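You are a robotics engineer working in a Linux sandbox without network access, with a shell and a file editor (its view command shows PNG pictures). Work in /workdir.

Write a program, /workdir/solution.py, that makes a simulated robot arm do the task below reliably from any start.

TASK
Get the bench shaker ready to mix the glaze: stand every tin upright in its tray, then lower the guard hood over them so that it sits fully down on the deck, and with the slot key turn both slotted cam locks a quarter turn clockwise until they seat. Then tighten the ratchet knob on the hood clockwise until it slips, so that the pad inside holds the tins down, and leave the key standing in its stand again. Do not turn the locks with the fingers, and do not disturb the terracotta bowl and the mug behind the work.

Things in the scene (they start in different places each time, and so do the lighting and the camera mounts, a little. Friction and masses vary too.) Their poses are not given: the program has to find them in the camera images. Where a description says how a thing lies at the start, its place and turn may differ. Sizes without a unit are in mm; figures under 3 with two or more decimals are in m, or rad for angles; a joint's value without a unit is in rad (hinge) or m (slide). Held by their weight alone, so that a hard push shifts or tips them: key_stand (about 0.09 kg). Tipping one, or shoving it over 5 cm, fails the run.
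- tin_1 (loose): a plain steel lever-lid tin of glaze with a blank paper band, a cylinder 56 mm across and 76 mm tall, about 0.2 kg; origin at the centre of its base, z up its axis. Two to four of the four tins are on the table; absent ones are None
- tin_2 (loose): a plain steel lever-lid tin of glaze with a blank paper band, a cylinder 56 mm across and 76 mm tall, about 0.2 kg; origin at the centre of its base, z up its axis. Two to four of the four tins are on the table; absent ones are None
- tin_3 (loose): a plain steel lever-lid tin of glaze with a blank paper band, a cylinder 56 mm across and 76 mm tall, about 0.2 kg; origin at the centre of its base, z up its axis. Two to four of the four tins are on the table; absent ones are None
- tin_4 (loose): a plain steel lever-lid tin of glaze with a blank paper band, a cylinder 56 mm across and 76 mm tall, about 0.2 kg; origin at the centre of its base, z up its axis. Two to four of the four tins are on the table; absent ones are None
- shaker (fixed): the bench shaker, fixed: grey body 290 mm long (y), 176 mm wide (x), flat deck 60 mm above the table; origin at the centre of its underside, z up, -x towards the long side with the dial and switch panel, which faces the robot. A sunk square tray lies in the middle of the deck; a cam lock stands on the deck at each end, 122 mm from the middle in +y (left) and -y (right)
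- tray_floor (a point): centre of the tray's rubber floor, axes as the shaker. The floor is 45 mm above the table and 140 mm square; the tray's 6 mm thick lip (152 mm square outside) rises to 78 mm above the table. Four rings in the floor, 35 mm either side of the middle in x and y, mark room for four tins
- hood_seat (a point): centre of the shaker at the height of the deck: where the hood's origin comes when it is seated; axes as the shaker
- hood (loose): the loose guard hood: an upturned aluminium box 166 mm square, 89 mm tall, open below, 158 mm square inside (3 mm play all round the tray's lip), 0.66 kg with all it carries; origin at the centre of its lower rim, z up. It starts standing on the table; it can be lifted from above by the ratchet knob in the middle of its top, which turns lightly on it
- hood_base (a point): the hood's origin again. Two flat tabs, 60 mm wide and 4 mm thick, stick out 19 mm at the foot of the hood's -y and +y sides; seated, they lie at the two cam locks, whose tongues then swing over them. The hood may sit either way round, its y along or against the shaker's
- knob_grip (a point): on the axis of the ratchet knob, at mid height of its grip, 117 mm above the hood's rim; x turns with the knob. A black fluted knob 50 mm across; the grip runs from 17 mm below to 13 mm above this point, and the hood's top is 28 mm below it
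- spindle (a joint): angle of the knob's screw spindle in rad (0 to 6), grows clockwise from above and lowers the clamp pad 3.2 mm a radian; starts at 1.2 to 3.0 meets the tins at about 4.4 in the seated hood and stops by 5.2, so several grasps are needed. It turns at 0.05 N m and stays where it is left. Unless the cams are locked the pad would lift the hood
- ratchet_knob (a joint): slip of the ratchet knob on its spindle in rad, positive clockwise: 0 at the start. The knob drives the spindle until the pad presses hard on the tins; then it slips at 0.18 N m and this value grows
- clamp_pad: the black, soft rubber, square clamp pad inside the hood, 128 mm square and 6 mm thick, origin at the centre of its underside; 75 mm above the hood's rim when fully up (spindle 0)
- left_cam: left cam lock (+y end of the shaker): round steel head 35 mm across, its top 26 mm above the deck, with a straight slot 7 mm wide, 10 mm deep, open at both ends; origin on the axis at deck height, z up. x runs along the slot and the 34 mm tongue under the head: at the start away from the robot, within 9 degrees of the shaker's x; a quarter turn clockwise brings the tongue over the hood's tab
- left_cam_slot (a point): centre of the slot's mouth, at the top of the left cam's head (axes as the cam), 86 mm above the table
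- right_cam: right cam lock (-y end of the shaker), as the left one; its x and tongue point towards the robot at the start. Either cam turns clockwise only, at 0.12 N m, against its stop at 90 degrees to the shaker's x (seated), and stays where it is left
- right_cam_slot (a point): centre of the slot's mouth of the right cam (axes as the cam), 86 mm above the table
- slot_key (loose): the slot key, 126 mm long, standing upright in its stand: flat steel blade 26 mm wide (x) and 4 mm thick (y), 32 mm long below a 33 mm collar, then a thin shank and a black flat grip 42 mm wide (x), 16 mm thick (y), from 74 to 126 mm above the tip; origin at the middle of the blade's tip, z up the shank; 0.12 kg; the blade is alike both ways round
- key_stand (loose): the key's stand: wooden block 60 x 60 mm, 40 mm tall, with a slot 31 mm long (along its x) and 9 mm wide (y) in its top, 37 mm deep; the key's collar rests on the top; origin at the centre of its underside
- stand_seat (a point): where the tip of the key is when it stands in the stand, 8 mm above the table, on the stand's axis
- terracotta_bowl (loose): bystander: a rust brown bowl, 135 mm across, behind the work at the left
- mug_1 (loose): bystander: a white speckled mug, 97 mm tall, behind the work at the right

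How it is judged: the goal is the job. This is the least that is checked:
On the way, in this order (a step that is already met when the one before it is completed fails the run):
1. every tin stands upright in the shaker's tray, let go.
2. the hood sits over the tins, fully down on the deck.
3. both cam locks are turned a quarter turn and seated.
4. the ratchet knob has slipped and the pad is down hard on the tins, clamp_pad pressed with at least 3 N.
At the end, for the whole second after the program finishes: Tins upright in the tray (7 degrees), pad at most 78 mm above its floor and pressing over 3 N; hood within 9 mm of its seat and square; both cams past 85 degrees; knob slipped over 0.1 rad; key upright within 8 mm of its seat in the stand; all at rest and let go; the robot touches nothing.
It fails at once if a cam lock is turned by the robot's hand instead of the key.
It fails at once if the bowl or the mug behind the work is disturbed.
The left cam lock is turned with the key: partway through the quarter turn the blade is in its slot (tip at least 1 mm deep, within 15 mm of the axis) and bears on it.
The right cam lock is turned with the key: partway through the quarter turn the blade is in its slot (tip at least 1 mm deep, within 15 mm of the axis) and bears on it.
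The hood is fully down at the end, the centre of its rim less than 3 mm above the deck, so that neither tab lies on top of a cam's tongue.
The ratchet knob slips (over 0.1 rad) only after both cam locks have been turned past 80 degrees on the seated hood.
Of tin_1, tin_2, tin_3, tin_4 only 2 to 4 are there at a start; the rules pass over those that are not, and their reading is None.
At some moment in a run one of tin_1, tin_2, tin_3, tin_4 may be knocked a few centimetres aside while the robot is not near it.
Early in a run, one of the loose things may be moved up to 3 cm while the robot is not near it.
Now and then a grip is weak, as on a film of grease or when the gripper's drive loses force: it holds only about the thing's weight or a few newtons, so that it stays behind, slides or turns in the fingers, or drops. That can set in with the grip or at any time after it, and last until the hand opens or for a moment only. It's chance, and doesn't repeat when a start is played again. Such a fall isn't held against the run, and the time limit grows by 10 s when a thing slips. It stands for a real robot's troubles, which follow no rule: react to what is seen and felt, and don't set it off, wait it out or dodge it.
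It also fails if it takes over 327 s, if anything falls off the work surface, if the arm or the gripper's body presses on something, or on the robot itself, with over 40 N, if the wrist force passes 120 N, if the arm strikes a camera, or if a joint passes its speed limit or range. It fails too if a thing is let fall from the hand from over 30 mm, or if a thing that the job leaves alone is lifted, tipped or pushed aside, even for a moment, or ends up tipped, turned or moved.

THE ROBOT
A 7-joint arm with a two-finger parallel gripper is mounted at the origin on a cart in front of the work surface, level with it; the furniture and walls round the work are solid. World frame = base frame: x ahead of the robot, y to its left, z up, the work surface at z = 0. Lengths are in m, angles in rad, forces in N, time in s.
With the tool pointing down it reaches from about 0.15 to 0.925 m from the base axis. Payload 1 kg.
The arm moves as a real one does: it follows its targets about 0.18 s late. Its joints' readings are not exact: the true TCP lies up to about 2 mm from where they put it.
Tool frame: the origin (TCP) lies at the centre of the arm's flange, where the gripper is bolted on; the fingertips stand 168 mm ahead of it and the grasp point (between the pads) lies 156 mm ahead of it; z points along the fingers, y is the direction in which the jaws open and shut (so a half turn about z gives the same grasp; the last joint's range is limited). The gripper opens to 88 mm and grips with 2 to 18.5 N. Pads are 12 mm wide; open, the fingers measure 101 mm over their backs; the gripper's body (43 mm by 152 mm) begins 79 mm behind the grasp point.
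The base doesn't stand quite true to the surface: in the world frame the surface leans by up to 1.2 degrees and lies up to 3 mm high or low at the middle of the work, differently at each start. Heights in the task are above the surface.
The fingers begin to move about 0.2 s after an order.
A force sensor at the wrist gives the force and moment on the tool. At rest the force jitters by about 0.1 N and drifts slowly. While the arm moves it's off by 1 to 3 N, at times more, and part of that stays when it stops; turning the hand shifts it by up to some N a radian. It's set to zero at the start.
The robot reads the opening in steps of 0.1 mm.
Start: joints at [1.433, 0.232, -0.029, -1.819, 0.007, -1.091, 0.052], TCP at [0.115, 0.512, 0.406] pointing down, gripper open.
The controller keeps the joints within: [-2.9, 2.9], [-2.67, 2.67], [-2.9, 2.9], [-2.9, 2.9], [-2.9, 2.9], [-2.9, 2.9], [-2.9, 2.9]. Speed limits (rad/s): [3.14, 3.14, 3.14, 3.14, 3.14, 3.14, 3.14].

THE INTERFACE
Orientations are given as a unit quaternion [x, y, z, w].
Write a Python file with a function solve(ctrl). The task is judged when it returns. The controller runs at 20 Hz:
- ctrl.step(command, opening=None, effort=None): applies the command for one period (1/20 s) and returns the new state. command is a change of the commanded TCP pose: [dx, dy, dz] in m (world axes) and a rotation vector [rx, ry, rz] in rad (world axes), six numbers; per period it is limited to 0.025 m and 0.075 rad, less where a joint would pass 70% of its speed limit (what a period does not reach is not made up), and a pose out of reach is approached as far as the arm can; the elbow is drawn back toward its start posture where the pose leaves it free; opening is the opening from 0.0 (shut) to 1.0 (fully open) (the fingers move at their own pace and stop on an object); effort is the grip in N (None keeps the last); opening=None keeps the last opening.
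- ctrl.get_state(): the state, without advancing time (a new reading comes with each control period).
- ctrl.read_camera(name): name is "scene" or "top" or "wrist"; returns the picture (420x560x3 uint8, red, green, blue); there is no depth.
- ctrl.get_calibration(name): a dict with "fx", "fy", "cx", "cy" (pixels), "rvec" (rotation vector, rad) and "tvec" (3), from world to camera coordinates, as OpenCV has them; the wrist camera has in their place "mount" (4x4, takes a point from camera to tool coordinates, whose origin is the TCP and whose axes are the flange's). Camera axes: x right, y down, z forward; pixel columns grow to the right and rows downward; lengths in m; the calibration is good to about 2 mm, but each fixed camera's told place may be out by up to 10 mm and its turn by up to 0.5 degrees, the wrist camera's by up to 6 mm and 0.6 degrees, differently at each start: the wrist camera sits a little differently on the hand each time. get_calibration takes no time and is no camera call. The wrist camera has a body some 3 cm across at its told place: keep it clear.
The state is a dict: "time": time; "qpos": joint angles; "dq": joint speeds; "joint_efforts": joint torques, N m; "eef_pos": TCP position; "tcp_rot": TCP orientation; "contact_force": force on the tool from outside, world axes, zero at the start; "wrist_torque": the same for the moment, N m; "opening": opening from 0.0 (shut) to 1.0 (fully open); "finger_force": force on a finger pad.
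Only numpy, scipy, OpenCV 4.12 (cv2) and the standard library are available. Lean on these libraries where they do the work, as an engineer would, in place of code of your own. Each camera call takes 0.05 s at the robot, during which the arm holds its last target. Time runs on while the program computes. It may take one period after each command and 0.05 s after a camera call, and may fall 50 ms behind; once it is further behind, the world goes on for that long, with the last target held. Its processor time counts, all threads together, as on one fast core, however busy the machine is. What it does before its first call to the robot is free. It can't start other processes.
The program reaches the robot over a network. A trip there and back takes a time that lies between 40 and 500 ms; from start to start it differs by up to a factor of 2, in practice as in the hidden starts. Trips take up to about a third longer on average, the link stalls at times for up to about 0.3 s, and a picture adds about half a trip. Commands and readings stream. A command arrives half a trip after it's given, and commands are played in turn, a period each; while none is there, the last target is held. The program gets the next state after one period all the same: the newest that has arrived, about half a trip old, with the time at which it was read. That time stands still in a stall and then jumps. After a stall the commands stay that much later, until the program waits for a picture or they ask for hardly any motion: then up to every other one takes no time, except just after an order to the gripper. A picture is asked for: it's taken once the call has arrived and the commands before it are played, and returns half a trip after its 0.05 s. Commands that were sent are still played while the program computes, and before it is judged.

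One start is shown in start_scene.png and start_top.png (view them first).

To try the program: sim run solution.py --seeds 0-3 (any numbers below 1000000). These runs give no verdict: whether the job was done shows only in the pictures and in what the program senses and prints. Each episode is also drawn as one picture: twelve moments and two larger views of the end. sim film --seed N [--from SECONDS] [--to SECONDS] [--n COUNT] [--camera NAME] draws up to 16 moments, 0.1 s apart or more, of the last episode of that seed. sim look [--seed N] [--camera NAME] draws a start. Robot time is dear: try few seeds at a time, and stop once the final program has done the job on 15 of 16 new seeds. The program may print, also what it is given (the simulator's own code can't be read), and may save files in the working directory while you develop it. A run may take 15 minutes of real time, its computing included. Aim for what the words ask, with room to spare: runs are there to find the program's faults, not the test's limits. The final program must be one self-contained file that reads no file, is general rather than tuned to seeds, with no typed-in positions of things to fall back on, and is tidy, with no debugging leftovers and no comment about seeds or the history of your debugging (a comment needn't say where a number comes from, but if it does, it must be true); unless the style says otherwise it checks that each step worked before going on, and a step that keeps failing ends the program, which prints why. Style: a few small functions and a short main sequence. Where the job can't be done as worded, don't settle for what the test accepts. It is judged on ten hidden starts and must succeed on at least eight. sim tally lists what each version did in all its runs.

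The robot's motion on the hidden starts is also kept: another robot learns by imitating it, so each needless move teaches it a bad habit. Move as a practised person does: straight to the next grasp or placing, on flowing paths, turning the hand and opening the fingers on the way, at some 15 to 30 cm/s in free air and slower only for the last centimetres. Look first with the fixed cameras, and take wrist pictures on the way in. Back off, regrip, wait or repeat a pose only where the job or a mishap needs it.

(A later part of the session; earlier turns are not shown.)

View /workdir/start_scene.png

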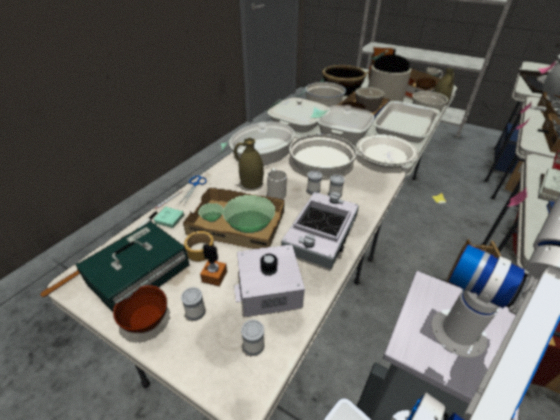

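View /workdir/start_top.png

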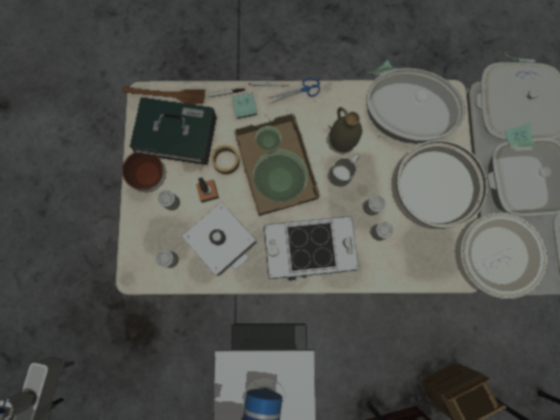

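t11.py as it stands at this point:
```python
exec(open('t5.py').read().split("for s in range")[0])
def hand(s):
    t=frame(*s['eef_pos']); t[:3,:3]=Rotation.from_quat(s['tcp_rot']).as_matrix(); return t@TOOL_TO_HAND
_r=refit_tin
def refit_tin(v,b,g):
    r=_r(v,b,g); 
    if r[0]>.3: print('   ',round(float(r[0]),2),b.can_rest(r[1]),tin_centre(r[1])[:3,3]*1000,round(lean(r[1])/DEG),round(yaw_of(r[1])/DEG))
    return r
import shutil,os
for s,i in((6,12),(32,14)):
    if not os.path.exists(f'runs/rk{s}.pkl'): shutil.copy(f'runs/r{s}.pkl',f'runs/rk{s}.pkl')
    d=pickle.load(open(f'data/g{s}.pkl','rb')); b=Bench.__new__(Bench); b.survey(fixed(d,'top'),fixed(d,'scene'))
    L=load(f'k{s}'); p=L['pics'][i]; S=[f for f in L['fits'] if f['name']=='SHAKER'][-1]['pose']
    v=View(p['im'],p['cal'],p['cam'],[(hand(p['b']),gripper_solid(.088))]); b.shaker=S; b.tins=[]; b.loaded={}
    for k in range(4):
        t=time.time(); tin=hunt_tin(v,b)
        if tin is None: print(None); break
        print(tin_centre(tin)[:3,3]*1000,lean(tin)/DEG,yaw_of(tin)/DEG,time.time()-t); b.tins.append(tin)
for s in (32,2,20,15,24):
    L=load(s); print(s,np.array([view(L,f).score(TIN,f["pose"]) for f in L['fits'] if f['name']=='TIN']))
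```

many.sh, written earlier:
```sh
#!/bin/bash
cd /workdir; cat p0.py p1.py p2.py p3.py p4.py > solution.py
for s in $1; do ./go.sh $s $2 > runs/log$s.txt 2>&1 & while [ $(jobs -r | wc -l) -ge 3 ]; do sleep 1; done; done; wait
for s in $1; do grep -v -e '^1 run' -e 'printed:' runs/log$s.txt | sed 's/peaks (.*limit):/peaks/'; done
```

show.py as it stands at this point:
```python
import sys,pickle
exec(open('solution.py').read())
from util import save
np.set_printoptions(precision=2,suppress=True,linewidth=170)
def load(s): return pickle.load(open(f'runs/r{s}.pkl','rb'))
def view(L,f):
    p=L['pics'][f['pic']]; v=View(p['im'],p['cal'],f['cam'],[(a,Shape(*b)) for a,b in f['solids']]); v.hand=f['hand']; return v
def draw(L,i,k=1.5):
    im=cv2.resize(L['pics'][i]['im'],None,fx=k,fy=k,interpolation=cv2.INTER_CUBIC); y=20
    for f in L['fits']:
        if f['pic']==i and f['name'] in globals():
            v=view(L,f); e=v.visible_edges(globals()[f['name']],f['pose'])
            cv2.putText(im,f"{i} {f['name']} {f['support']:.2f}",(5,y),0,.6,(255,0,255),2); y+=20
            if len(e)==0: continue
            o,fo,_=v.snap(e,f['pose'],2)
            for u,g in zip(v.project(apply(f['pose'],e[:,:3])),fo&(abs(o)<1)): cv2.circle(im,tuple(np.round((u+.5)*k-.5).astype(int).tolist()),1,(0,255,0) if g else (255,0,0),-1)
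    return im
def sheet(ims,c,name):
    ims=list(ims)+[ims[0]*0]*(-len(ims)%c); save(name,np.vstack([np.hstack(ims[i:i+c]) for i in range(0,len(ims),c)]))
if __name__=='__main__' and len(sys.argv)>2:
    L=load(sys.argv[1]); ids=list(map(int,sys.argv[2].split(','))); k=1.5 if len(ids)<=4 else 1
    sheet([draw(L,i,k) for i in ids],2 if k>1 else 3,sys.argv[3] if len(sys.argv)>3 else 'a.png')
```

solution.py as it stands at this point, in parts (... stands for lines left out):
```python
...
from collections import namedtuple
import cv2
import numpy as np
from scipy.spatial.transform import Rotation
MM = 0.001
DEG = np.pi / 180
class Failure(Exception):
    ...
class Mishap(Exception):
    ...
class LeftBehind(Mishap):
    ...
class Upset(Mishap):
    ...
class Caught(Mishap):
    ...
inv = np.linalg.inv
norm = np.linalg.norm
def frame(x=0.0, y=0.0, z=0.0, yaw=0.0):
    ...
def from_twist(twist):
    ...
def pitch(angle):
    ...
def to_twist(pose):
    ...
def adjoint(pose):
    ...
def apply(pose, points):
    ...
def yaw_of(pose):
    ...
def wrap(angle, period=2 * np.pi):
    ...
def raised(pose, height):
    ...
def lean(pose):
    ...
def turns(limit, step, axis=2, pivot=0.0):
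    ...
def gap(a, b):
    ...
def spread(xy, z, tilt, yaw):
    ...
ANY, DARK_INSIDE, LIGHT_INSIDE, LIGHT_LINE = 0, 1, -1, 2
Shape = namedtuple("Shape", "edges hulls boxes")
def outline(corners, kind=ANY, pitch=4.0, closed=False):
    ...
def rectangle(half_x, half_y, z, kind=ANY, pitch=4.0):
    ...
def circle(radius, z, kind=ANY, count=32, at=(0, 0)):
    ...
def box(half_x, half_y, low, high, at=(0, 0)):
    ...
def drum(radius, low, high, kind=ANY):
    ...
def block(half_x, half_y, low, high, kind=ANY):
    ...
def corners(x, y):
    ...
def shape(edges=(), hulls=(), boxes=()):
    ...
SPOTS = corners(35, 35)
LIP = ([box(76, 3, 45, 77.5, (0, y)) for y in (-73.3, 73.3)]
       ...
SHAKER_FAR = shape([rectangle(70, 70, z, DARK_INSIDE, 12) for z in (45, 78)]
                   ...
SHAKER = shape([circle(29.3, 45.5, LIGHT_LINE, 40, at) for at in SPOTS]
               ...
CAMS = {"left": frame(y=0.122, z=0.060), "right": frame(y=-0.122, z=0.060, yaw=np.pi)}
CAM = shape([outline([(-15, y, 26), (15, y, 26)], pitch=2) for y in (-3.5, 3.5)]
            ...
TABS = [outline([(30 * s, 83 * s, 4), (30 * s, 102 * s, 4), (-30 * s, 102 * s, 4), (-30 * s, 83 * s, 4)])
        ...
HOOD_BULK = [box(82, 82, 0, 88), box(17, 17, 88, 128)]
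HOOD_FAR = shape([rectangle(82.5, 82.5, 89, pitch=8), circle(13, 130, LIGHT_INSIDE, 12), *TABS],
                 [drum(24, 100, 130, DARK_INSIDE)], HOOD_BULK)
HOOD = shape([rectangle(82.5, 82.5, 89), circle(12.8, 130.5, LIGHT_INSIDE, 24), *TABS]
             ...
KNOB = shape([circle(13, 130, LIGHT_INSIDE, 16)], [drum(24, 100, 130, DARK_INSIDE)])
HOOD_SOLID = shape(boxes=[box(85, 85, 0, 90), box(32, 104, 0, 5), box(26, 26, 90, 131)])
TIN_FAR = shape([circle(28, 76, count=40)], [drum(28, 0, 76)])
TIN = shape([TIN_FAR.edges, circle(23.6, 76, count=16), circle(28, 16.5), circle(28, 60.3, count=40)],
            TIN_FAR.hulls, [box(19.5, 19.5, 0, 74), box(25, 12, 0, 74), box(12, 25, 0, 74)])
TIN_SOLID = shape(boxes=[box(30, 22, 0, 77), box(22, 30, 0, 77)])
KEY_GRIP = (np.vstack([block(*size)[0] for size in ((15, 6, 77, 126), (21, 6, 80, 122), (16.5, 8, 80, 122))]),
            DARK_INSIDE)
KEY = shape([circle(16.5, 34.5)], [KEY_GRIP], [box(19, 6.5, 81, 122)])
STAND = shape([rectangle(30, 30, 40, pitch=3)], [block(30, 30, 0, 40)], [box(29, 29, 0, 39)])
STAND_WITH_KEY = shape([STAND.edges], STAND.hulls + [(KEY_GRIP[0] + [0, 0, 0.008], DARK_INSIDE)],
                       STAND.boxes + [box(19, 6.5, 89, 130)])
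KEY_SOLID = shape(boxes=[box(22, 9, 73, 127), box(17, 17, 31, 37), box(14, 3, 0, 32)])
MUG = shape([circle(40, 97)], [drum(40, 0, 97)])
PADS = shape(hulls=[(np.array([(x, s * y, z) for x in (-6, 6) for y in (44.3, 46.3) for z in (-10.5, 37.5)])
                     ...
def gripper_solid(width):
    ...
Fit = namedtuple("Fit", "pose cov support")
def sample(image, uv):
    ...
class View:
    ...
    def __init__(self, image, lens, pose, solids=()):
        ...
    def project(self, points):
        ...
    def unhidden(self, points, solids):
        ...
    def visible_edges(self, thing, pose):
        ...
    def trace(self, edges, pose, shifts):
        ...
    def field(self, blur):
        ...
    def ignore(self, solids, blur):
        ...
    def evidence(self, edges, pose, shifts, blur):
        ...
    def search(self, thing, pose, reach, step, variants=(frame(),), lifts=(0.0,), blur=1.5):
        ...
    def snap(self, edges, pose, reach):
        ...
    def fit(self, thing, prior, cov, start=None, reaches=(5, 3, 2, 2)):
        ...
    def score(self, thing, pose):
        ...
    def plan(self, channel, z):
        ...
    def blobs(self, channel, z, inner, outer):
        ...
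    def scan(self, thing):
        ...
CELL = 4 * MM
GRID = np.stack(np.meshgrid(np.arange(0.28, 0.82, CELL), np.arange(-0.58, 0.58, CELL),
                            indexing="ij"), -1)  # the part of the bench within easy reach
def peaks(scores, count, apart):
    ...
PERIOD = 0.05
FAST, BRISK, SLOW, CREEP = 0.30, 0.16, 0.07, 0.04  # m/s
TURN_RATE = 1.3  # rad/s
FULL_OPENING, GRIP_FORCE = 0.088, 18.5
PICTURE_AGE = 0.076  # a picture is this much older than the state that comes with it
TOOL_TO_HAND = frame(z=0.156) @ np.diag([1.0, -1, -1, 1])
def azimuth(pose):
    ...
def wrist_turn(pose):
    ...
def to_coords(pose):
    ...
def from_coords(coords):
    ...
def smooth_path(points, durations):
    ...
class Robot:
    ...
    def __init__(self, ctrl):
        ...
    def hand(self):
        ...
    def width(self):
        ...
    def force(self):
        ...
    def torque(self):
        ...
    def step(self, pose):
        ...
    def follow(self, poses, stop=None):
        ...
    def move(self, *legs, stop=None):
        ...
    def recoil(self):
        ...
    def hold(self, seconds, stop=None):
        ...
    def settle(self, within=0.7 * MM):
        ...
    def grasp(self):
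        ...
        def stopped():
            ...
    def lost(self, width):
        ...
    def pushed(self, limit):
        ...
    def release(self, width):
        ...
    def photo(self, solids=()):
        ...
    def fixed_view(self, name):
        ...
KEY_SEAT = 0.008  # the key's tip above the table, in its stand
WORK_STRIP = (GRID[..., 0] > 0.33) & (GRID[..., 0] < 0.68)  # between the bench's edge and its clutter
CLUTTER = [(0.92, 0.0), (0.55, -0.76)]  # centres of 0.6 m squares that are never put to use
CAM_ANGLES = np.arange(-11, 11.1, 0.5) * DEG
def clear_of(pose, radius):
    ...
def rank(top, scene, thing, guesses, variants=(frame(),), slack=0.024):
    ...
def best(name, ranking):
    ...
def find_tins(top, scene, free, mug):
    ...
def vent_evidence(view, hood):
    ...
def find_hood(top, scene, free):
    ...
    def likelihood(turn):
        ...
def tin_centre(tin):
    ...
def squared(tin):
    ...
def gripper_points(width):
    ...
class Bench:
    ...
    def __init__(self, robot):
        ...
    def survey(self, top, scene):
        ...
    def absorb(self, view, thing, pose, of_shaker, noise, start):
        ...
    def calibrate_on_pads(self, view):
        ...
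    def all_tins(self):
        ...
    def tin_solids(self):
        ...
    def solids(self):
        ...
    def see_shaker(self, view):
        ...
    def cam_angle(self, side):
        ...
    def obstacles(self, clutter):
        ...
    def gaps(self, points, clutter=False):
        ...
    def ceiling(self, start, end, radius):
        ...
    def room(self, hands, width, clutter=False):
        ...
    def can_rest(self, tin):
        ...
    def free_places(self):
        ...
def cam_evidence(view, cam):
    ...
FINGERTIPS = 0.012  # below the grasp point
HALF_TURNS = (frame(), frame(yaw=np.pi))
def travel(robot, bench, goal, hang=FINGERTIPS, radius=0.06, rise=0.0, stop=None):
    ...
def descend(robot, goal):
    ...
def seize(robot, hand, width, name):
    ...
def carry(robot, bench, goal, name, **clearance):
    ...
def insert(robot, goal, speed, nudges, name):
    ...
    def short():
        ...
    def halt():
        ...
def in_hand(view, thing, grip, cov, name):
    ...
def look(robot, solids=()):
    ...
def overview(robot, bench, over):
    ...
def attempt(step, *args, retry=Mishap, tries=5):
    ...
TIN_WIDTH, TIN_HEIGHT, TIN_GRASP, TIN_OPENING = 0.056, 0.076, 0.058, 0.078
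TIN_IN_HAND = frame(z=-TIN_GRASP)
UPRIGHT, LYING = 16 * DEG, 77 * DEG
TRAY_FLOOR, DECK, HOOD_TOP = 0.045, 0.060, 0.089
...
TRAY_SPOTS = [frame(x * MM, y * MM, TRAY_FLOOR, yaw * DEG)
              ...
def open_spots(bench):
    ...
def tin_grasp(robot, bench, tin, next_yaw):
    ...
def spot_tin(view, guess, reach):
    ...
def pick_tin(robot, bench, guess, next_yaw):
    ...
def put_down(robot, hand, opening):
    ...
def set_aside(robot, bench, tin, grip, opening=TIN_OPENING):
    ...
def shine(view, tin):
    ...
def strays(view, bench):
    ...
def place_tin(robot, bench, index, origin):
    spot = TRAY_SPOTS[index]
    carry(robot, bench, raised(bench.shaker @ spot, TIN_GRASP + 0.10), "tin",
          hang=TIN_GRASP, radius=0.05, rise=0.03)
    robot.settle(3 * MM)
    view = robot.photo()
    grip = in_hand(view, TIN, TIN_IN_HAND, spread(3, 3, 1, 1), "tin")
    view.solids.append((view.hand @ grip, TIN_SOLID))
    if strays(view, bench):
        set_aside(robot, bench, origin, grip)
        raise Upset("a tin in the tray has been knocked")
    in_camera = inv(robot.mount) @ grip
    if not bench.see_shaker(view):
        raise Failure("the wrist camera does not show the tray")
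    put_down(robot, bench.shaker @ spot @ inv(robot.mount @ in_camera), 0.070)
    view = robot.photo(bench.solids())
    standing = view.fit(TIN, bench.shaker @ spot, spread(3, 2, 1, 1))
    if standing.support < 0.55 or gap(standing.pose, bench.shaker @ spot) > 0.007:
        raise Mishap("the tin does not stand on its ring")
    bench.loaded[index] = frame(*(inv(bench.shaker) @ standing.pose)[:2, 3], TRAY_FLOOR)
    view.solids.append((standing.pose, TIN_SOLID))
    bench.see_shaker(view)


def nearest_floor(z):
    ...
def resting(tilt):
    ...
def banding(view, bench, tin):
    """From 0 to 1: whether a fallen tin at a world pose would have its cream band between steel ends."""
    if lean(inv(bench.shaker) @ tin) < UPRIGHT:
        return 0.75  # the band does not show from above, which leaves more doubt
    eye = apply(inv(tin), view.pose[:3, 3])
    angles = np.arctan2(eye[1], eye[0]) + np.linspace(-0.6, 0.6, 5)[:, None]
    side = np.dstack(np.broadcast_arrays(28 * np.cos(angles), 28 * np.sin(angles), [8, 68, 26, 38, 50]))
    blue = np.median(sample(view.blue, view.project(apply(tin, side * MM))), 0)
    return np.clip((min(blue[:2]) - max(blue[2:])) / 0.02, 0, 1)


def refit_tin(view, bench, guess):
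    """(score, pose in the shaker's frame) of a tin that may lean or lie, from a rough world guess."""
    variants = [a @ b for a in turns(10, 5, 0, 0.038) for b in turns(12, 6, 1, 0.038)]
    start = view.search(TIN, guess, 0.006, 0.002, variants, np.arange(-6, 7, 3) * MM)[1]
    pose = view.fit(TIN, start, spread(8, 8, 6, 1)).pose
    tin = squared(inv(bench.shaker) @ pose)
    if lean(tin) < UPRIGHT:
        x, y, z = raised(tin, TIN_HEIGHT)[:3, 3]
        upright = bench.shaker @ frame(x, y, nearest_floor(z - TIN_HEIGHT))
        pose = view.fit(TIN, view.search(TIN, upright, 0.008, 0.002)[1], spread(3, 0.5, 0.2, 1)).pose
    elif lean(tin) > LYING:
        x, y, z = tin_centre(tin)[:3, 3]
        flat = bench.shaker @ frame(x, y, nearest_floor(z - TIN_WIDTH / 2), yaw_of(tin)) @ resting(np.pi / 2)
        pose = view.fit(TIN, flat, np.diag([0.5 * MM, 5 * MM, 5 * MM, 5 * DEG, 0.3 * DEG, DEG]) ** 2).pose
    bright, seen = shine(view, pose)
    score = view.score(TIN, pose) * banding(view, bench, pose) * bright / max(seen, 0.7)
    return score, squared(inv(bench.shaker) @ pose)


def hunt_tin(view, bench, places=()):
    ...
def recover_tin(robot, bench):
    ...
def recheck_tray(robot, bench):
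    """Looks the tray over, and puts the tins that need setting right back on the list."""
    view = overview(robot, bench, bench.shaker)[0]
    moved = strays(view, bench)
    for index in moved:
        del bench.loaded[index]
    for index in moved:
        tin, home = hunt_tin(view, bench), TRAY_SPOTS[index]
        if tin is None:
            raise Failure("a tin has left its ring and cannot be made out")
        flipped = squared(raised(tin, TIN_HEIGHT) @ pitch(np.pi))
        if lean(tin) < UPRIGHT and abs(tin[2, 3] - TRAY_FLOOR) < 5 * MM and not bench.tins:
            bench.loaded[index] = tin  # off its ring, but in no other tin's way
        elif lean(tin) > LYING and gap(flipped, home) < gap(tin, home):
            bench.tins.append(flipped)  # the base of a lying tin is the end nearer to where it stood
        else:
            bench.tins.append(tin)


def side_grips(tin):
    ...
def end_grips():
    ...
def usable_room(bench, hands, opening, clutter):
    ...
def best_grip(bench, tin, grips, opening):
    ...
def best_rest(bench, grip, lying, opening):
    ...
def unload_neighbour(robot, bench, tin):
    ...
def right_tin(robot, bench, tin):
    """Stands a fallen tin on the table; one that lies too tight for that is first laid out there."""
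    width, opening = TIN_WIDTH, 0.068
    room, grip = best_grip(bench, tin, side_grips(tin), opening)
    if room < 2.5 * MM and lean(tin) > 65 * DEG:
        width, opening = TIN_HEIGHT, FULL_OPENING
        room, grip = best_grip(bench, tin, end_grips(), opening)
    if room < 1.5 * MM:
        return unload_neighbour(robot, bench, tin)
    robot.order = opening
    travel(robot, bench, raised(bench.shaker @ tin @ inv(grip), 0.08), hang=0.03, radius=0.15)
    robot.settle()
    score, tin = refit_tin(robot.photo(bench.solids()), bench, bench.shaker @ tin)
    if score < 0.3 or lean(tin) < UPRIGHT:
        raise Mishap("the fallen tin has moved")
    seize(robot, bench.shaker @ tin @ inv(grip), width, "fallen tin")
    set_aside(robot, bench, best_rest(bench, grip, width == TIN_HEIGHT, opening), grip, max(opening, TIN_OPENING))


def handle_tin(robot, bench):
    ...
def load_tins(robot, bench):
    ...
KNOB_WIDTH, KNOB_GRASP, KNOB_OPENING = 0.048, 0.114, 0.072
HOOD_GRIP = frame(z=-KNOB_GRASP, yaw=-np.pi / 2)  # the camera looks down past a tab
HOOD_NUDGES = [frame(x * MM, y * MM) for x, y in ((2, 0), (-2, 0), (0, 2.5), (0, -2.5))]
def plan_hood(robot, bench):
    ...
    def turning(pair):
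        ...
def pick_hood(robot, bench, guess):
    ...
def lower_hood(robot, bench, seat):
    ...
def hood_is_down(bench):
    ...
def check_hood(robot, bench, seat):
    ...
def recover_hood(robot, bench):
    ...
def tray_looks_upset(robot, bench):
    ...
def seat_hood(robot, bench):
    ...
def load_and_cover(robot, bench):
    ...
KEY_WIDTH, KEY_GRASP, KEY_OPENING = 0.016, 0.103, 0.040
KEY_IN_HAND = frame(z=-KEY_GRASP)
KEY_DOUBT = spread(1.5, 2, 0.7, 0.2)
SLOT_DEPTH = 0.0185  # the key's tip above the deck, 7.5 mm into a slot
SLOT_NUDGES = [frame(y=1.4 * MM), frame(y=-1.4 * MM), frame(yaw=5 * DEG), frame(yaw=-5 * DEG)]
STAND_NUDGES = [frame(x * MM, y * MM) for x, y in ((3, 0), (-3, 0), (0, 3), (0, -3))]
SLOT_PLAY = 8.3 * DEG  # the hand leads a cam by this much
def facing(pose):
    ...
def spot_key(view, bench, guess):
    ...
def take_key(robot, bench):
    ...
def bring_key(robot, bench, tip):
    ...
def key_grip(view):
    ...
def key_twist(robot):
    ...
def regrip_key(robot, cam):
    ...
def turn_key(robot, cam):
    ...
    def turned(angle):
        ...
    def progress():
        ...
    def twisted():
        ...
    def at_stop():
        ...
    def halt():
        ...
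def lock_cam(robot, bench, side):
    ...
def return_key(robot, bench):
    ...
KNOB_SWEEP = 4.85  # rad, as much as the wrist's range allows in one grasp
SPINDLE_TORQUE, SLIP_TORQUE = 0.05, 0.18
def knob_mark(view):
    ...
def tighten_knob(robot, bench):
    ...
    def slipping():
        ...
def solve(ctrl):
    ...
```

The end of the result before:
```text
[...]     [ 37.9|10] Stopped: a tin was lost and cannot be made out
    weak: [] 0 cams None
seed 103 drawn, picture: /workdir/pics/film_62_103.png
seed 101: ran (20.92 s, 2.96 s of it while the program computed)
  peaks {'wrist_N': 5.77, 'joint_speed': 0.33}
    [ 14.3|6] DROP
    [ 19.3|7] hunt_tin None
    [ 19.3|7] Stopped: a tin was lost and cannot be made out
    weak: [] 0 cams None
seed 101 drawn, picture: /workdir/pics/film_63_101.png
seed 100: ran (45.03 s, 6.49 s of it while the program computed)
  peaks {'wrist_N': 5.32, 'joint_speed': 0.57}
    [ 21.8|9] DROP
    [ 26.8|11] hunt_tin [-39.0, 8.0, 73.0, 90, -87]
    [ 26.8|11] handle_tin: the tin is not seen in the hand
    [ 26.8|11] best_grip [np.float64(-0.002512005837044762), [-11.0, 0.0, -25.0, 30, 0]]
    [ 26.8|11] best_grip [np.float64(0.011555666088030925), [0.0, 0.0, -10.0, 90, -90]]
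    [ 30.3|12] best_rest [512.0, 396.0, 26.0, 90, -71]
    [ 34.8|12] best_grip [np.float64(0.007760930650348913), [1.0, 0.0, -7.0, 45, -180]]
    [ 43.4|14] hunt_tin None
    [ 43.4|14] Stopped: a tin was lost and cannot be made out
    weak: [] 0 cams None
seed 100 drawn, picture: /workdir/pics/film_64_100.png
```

```bash
cd /workdir && python3 - <<'E'
exec(open('show.py').read().split("if __name__")[0])
ims=[]
for s,i in((103,8),(103,9),(103,10),(100,12),(100,13),(100,14),(101,7),(100,11)):
    L=load(s); ims.append(L['pics'][i]['im'])
ims.append(load(101)['end']['top'])
sheet(ims,3,'a.png')
E
sim film --seed 103 --from 25 --to 35 --n 16 --camera scene
```

View /workdir/a.png

```text
picture: /workdir/pics/part_4_103.png
```

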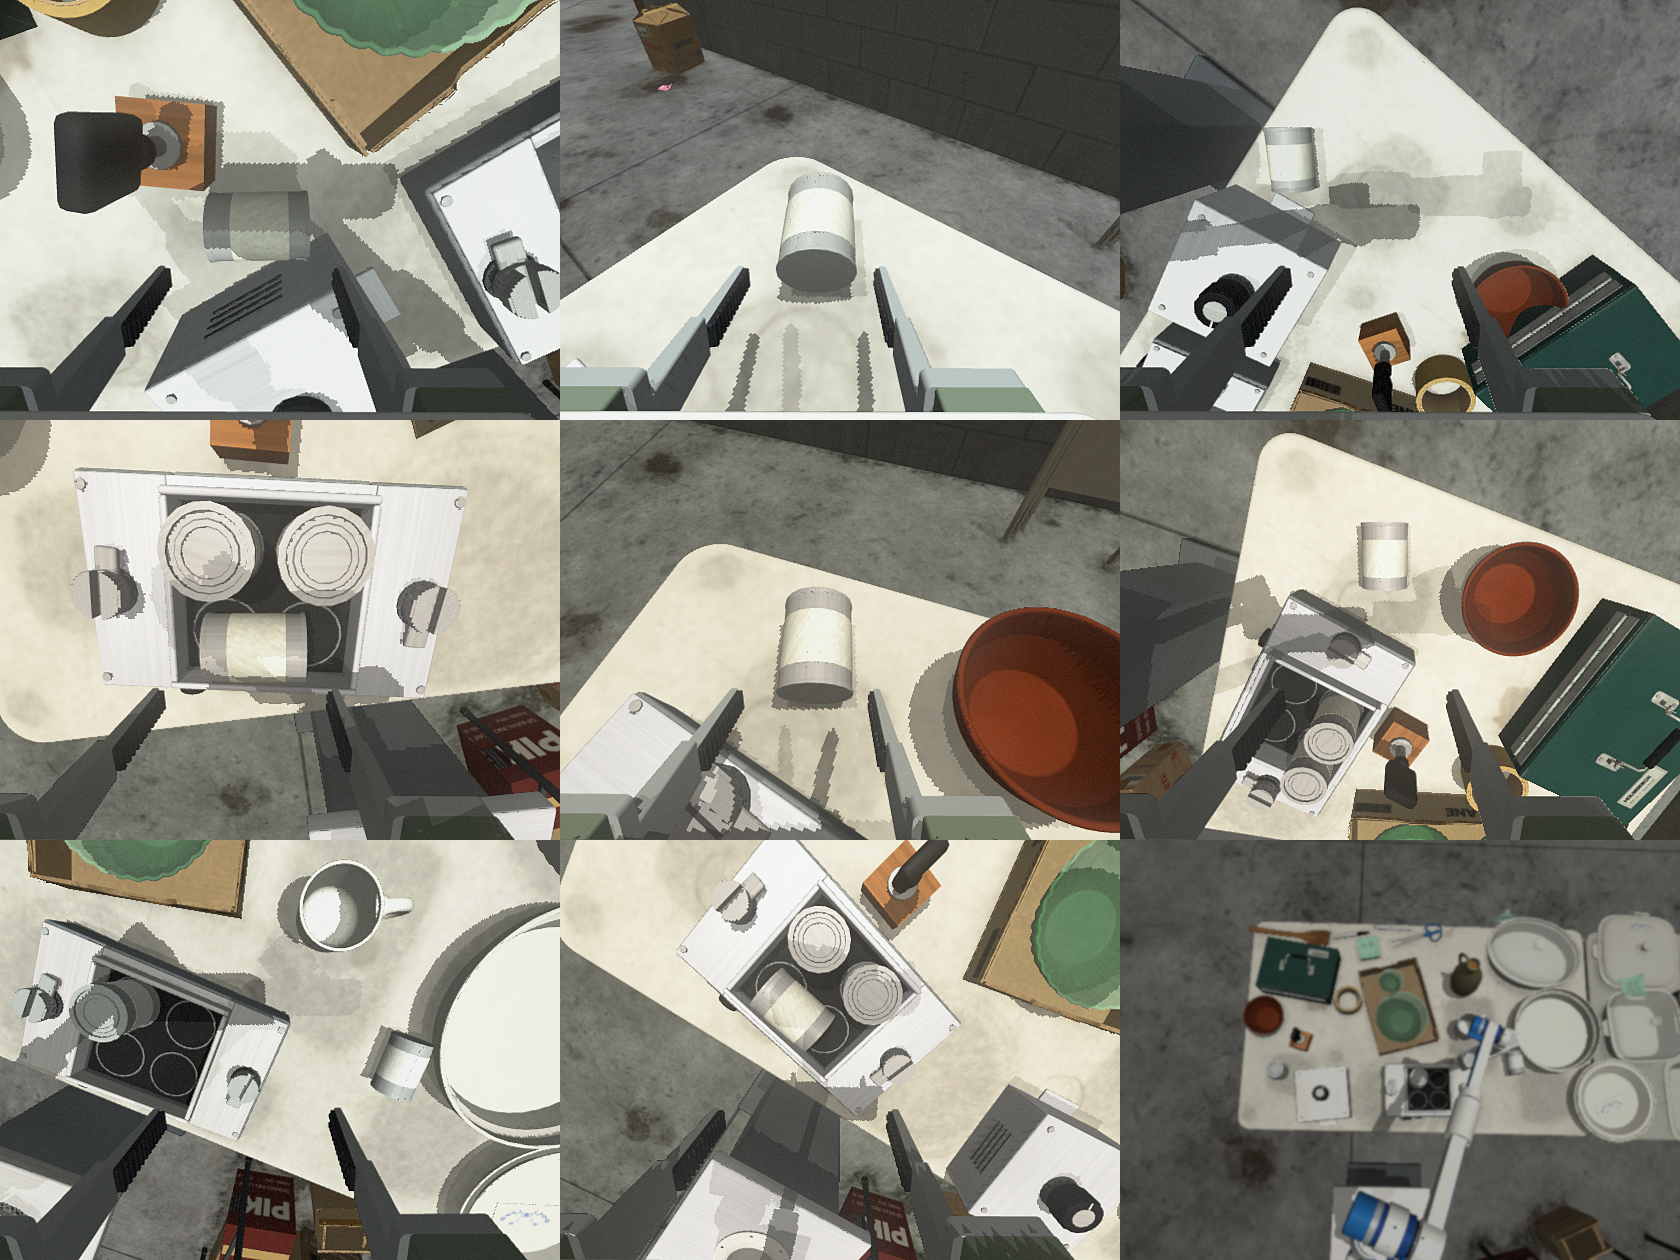

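```bash
cd /workdir && for s in 100 101 103; do cp runs/r$s.pkl runs/rd$s.pkl; done; cat > t18.py <<'E'
exec(open('t16.py').read().split("for s,i in")[0])
ways=[t@resting(np.pi/2) for t in turns(180,7.5)]
for s,i,uv in(('d103',8,(257,226)),('d103',9,(257,228)),('d103',10,(170,160)),('d100',13,(257,225)),('d100',14,(264,135)),('d101',7,(402,226))):
    L=load(s); p=L['pics'][i]; S=[f for f in L['fits'] if f['name']=='SHAKER'][-1]['pose']; v=View(p['im'],p['cal'],p['cam'],[])
    ray=(inv(S)@v.pose)[:3,:3]@np.r_[(np.array(uv)-v.centre)/v.focal,1]; o=(inv(S)@v.pose)[:3,3]; c=o+ray*(0.028-o[2])/ray[2]
    sc,P=v.search(TIN,S@frame(*c[:2]),.008,.002,ways); P=v.fit(TIN,P,np.diag([0.5 * MM, 5 * MM, 5 * MM, 5 * DEG, 0.3 * DEG, DEG]) ** 2).pose
    eye = apply(inv(P), v.pose[:3, 3]); angles = np.arctan2(eye[1], eye[0]) + np.linspace(-0.6, 0.6, 5)[:, None]
    side = np.dstack(np.broadcast_arrays(28 * np.cos(angles), 28 * np.sin(angles), [8, 68, 26, 38, 50])); uv=v.project(apply(P,side*MM))
    print(s,i,round(v.score(TIN,P),2),np.median(sample(v.blue,uv),0)*100,np.median(sample(v.light,uv),0),eye*1000)
    for z in (0,76): print('    end',z,[round(float(v.evidence(circle(r,z),P,np.zeros((1,3)),.7).mean()),2) for r in range(10,27,1)])
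L=load('k6'); p=L['pics'][12]; S=[f for f in L['fits'] if f['name']=='SHAKER'][-1]['pose']; v=View(p['im'],p['cal'],p['cam'],[])
for c,l,y in(((43.79,-37.84,87.59),53.5,-64),((-35.72,-43.03,87.57),54,-157)):
    P=S@frame(*np.array(c)*MM,y*DEG)@pitch(l*DEG)@frame(z=-.038); print(apply(inv(P), v.pose[:3, 3])*1000,[round(float(v.evidence(circle(r,76),P,np.zeros((1,3)),.7).mean()),2) for r in range(10,27,1)])
for s in (100,101,6):
  L=load(s); f=[f for f in L['fits'] if f['name']=='TIN'][0]; v=view(L,f); print([round(float(v.evidence(circle(r,76),f['pose'],np.zeros((1,3)),.7).mean()),2) for r in range(10,27,1)])
E
python3 t18.py
```

```text
d103 8 0.51 [-3.05 -2.76 -7.45 -7.45 -7.27] [4.9  4.88 5.05 5.04 5.08] [-226.5    80.63   56.47]
    end 0 [-0.04, -0.03, -0.02, -0.02, -0.02, -0.02, -0.02, -0.05, -0.08, -0.06, -0.06, -0.05, -0.04, -0.0, 0.07, 0.15, 0.22]
    end 76 [0.04, 0.07, 0.09, 0.09, 0.11, 0.13, 0.14, 0.15, 0.17, 0.18, 0.19, 0.23, 0.26, 0.28, 0.3, 0.27, 0.23]
d103 9 0.69 [-2.66 -2.5  -2.29 -3.57 -2.28] [5.41 5.4  5.58 5.58 5.59] [-181.89   14.83  185.43]
    end 0 [0.13, 0.13, 0.1, 0.07, 0.04, 0.03, 0.03, 0.02, 0.02, 0.01, 0.01, 0.01, 0.03, 0.04, 0.06, 0.07, 0.14]
    end 76 [-0.0, -0.0, -0.0, 0.0, 0.0, 0.01, -0.0, -0.0, 0.0, 0.0, -0.0, -0.0, -0.01, -0.0, 0.0, 0.03, 0.29]
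d103 10 0.48 [-2.17 -2.4  -1.63 -0.94 -1.19] [5.33 5.37 5.53 5.53 5.53] [-378.61 -133.11   83.59]
    end 0 [-0.03, -0.05, -0.07, -0.06, -0.06, -0.05, -0.04, -0.01, 0.01, 0.04, 0.07, 0.09, 0.11, 0.13, 0.11, 0.1, 0.09]
    end 76 [0.57, 0.56, 0.57, 0.57, 0.57, 0.58, 0.59, 0.6, 0.6, 0.61, 0.62, 0.63, 0.65, 0.67, 0.69, 0.7, 0.68]
d100 13 0.65 [-7.   -6.98 -7.04 -5.78 -5.98] [5.33 5.36 5.56 5.56 5.57] [-215.51   18.76  136.57]
    end 0 [-0.09, -0.08, -0.06, -0.06, -0.06, -0.05, -0.04, -0.05, -0.06, -0.06, -0.07, -0.08, -0.04, -0.0, 0.0, -0.0, 0.04]
    end 76 [0.01, 0.01, 0.0, 0.0, 0.01, 0.01, 0.01, -0.0, -0.0, 0.01, 0.01, 0.02, 0.05, 0.13, 0.26, 0.44, 0.61]
d100 14 0.45 [-7.27 -6.97 -6.38 -4.99 -5.25] [5.42 5.41 5.57 5.59 5.58] [-376.96   18.51   16.92]
    end 0 [0.24, 0.25, 0.27, 0.28, 0.3, 0.31, 0.33, 0.34, 0.36, 0.38, 0.39, 0.41, 0.42, 0.44, 0.45, 0.46, 0.46]
    end 76 [-0.04, -0.04, -0.03, -0.03, -0.03, -0.04, -0.04, -0.02, 0.01, 0.03, 0.04, 0.07, 0.09, 0.12, 0.13, 0.14, 0.15]
d101 7 0.68 [-2.04 -2.26 -2.63 -2.8  -2.93] [5.34 5.33 5.56 5.56 5.55] [-376.2   193.95  122.98]
    end 0 [-0.11, -0.11, -0.11, -0.09, -0.08, -0.08, -0.08, -0.07, -0.07, -0.06, -0.08, -0.11, -0.1, -0.06, 0.02, 0.08, 0.16]
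    end 76 [0.49, 0.53, 0.58, 0.59, 0.6, 0.64, 0.67, 0.67, 0.68, 0.7, 0.73, 0.73, 0.73, 0.74, 0.73, 0.72, 0.71]
[-290.3   -27.21  223.61] [0.14, 0.15, 0.12, 0.12, 0.14, 0.24, 0.31, 0.23, 0.11, 0.18, 0.28, 0.26, 0.14, 0.07, 0.23, 0.35, 0.47]
[-305.64    4.28  202.2 ] [0.37, 0.39, 0.37, 0.3, 0.19, 0.16, 0.15, 0.12, 0.13, 0.15, 0.16, 0.18, 0.2, 0.19, 0.24, 0.27, 0.33]
[-0.03, -0.02, 0.06, 0.3, 0.23, 0.3, 0.29, 0.17, 0.33, 0.3, 0.35, 0.47, 0.49, 0.31, 0.52, 0.29, 0.05]
[-0.0, 0.0, 0.15, 0.49, 0.38, 0.51, 0.35, 0.23, 0.38, 0.28, 0.34, 0.44, 0.45, 0.32, 0.51, 0.3, 0.11]
[-0.02, 0.01, 0.1, 0.31, 0.21, 0.26, 0.23, 0.08, 0.25, 0.29, 0.37, 0.42, 0.4, 0.28, 0.44, 0.21, 0.06]
```

View /workdir/pics/part_4_103.png

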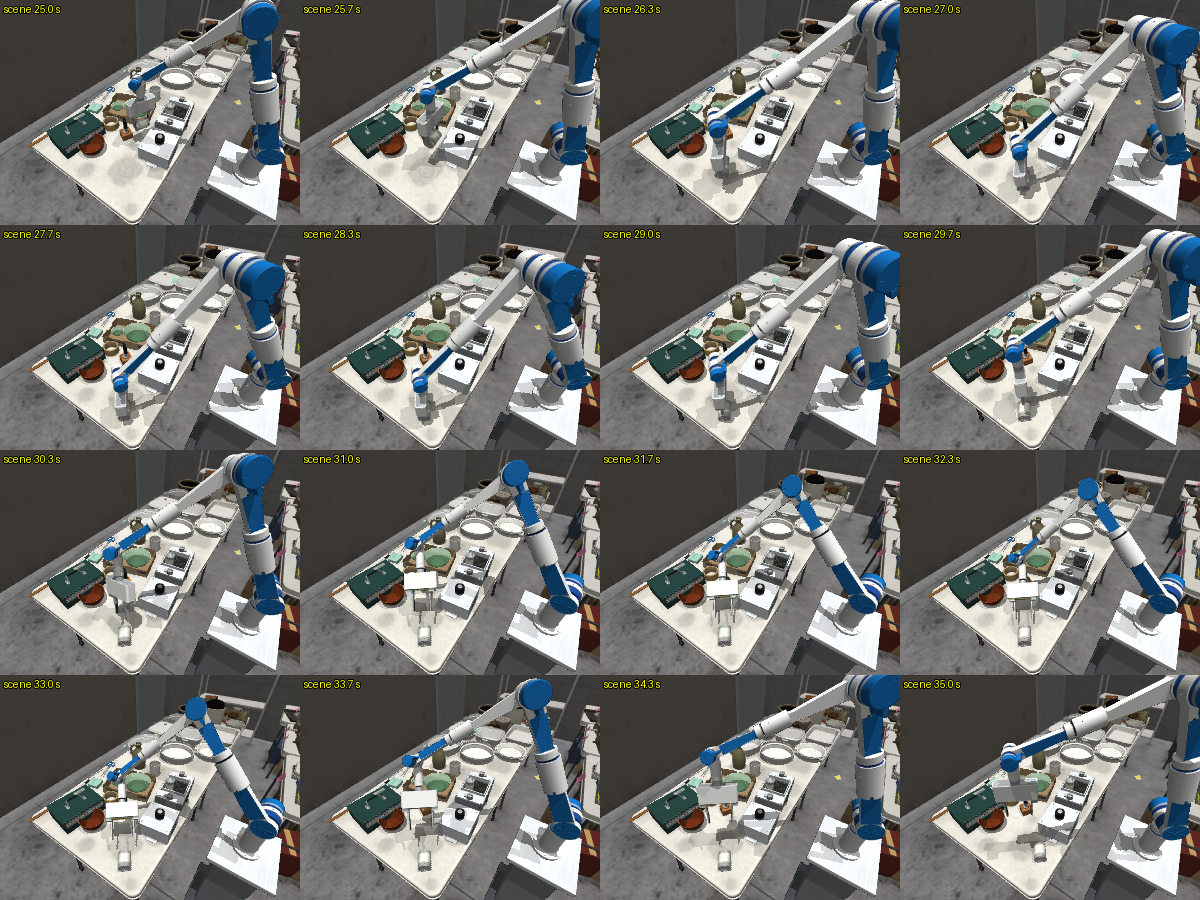

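```bash
cd /workdir && python3 - <<'E'
p=open('p4.py').read()
p=p.replace('''    blue = np.median(sample(view.blue, view.project(apply(tin, side * MM))), 0)
    return np.clip((min(blue[:2]) - max(blue[2:])) / 0.02, 0, 1)''','''    cream = np.median(sample(view.light - 3 * view.blue, view.project(apply(tin, side * MM))), 0)
    return np.clip((min(cream[2:]) - max(cream[:2])) / 0.08, 0, 1)''')
p=p.replace('''def refit_tin(''','''def flipped(tin):
    return squared(raised(tin, TIN_HEIGHT) @ pitch(np.pi))


def shows_bottom(view, tin):
    """Whether the end taken for the lid of a tin at a world pose is in plain view, and has no grooves."""
    grooves = np.vstack([circle(radius, 76) for radius in range(13, 22)])
    return (apply(inv(tin), view.pose[:3, 3])[2] > TIN_HEIGHT + 0.04
            and view.evidence(grooves, tin, np.zeros((1, 3)), 0.7).mean() < 0.07)


def refit_tin(''')
p=p.replace('''        flipped = squared(raised(tin, TIN_HEIGHT) @ pitch(np.pi))
''','').replace('gap(flipped, home)','gap(flipped(tin), home)').replace('append(flipped)  #','append(flipped(tin))  #')
p=p.replace('''    score, tin = refit_tin(robot.photo(bench.solids()), bench, bench.shaker @ tin)
    if score < 0.3 or lean(tin) < UPRIGHT:
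        raise Mishap("the fallen tin has moved")
''','''    view = robot.photo(bench.solids())
    score, tin = refit_tin(view, bench, bench.shaker @ tin)
    if score < 0.3 or lean(tin) < UPRIGHT:
        raise Mishap("the fallen tin has moved")
    if lean(tin) > LYING and shows_bottom(view, bench.shaker @ tin):
        return bench.tins.append(flipped(tin))
''')
open('p4.py','w').write(p)
E
cat p0.py p1.py p2.py p3.py p4.py > solution.py; python3 t11.py | grep -v '^    ' | head -8; ./many.sh "103 101 100" hook_drop.py
```

```text
[ 43.83 -37.8   87.63] 53.5248315528748 -64.12189799510216 1.4913029670715332
[-35.72 -43.03  87.57] 53.98974104098861 -157.06041639058586 1.4659388065338135
[-1.85 26.58 73.05] 90.04650692286373 -169.69107531801035 1.5251996517181396
None
[ 34.66 -33.68  82.71] 0.2809666237504292 -63.70219542478003 1.489973783493042
[-8.65 39.8  82.48] 0.10668005928710098 178.93647200565613 1.3086366653442383
[-34.59 -34.4   82.77] 0.19658883255512 95.368651736647 1.464350938796997
None
seed 103: ran (49.4 s, 12.74 s of it while the program computed)
  peaks {'wrist_N': 5.53, 'joint_speed': 0.62}
    [ 15.5|6] DROP
    [ 20.3|7] hunt_tin [-31.0, 181.0, 88.0, 90, 88]
    [ 20.3|7] handle_tin: the tin slipped from the fingers
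    [ 20.3|7] best_grip [np.float64(0.014748175331088603), [1.0, 0.0, -1.0, 45, -180]]
    [ 27.9|9] hunt_tin [243.0, 211.0, 28.0, 90, -172]
    [ 27.9|9] handle_tin: the fallen tin has moved
    [ 27.9|9] best_grip [np.float64(-1.0), [-1.0, 0.0, -2.0, 30, 0]]
    [ 27.9|9] best_grip [np.float64(0.026375073047827685), [0.0, 0.0, -10.0, 90, -90]]
    [ 34.3|11] hunt_tin [323.0, 228.0, 38.0, 0, -151]
    [ 34.3|11] handle_tin: the fallen tin has moved
    [ 38.9|13] hunt_tin [72.0, 106.0, 88.0, 90, 90]
    [ 38.9|13] handle_tin: no tin stands where one was expected
    [ 38.9|13] best_grip [np.float64(0.012291778495382513), [1.0, 0.0, -2.0, 30, -180]]
    [ 47.6|15] hunt_tin [243.0, 212.0, 28.0, 90, 7]
    [ 47.6|15] handle_tin: the fallen tin has moved
    [ 47.6|15] Stopped: handle_tin went wrong 5 times
    weak: [] 0 cams None
seed 103 drawn, picture: /workdir/pics/film_67_103.png
seed 101: ran (63.9 s, 3.25 s of it while the program computed)
  peaks {'wrist_N': 5.91, 'joint_speed': 0.42}
    [ 14.3|6] DROP
    [ 19.3|7] hunt_tin [78.0, -277.0, 28.0, 90, 9]
    [ 19.3|7] handle_tin: the tin slipped from the fingers
    [ 19.3|7] best_grip [np.float64(0.015280111888062258), [-1.0, 0.0, -1.0, 45, 0]]
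    [ 22.3|8] best_grip [np.float64(-1.0), [-1.0, 0.0, -2.0, 30, 0]]
    [ 22.3|8] best_grip [np.float64(0.027644715808651597), [0.0, 0.0, -10.0, 90, -90]]
    [ 26.6|9] best_rest [392.0, 396.0, 22.0, 90, 47]
    [ 33.6|9] best_grip [np.float64(0.015272077938642156), [-1.0, 0.0, -1.0, 45, 0]]
    [ 37.8|10] best_rest [392.0, 396.0, 32.0, 1, -12]
    [ 62.2|16] Stopped: dev end
    weak: [] 0 cams None
seed 101 drawn, picture: /workdir/pics/film_65_101.png
seed 100: ran (69.13 s, 3.98 s of it while the program computed)
  peaks {'wrist_N': 5.06, 'joint_speed': 0.57}
    [ 21.9|9] DROP
    [ 27.1|11] hunt_tin [-42.0, 14.0, 73.0, 90, -90]
    [ 27.1|11] handle_tin: the tin is not seen in the hand
    [ 27.1|11] best_grip [np.float64(0.00033494592507445336), [8.0, 0.0, -14.0, 45, -180]]
    [ 27.1|11] best_grip [np.float64(0.00498863829399514), [0.0, 0.0, -10.0, 90, -90]]
    [ 30.6|12] best_rest [512.0, 396.0, 26.0, 90, -71]
    [ 35.0|12] best_grip [np.float64(0.007760930650348899), [1.0, 0.0, -7.0, 45, -180]]
    [ 38.2|13] best_grip [np.float64(0.016361110189783225), [1.0, 0.0, -2.0, 30, -180]]
    [ 44.6|14] best_rest [512.0, 396.0, 36.0, 1, -145]
    [ 67.5|20] Stopped: dev end
    weak: [] 0 cams None
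seed 100 drawn, picture: /workdir/pics/film_66_100.png
```

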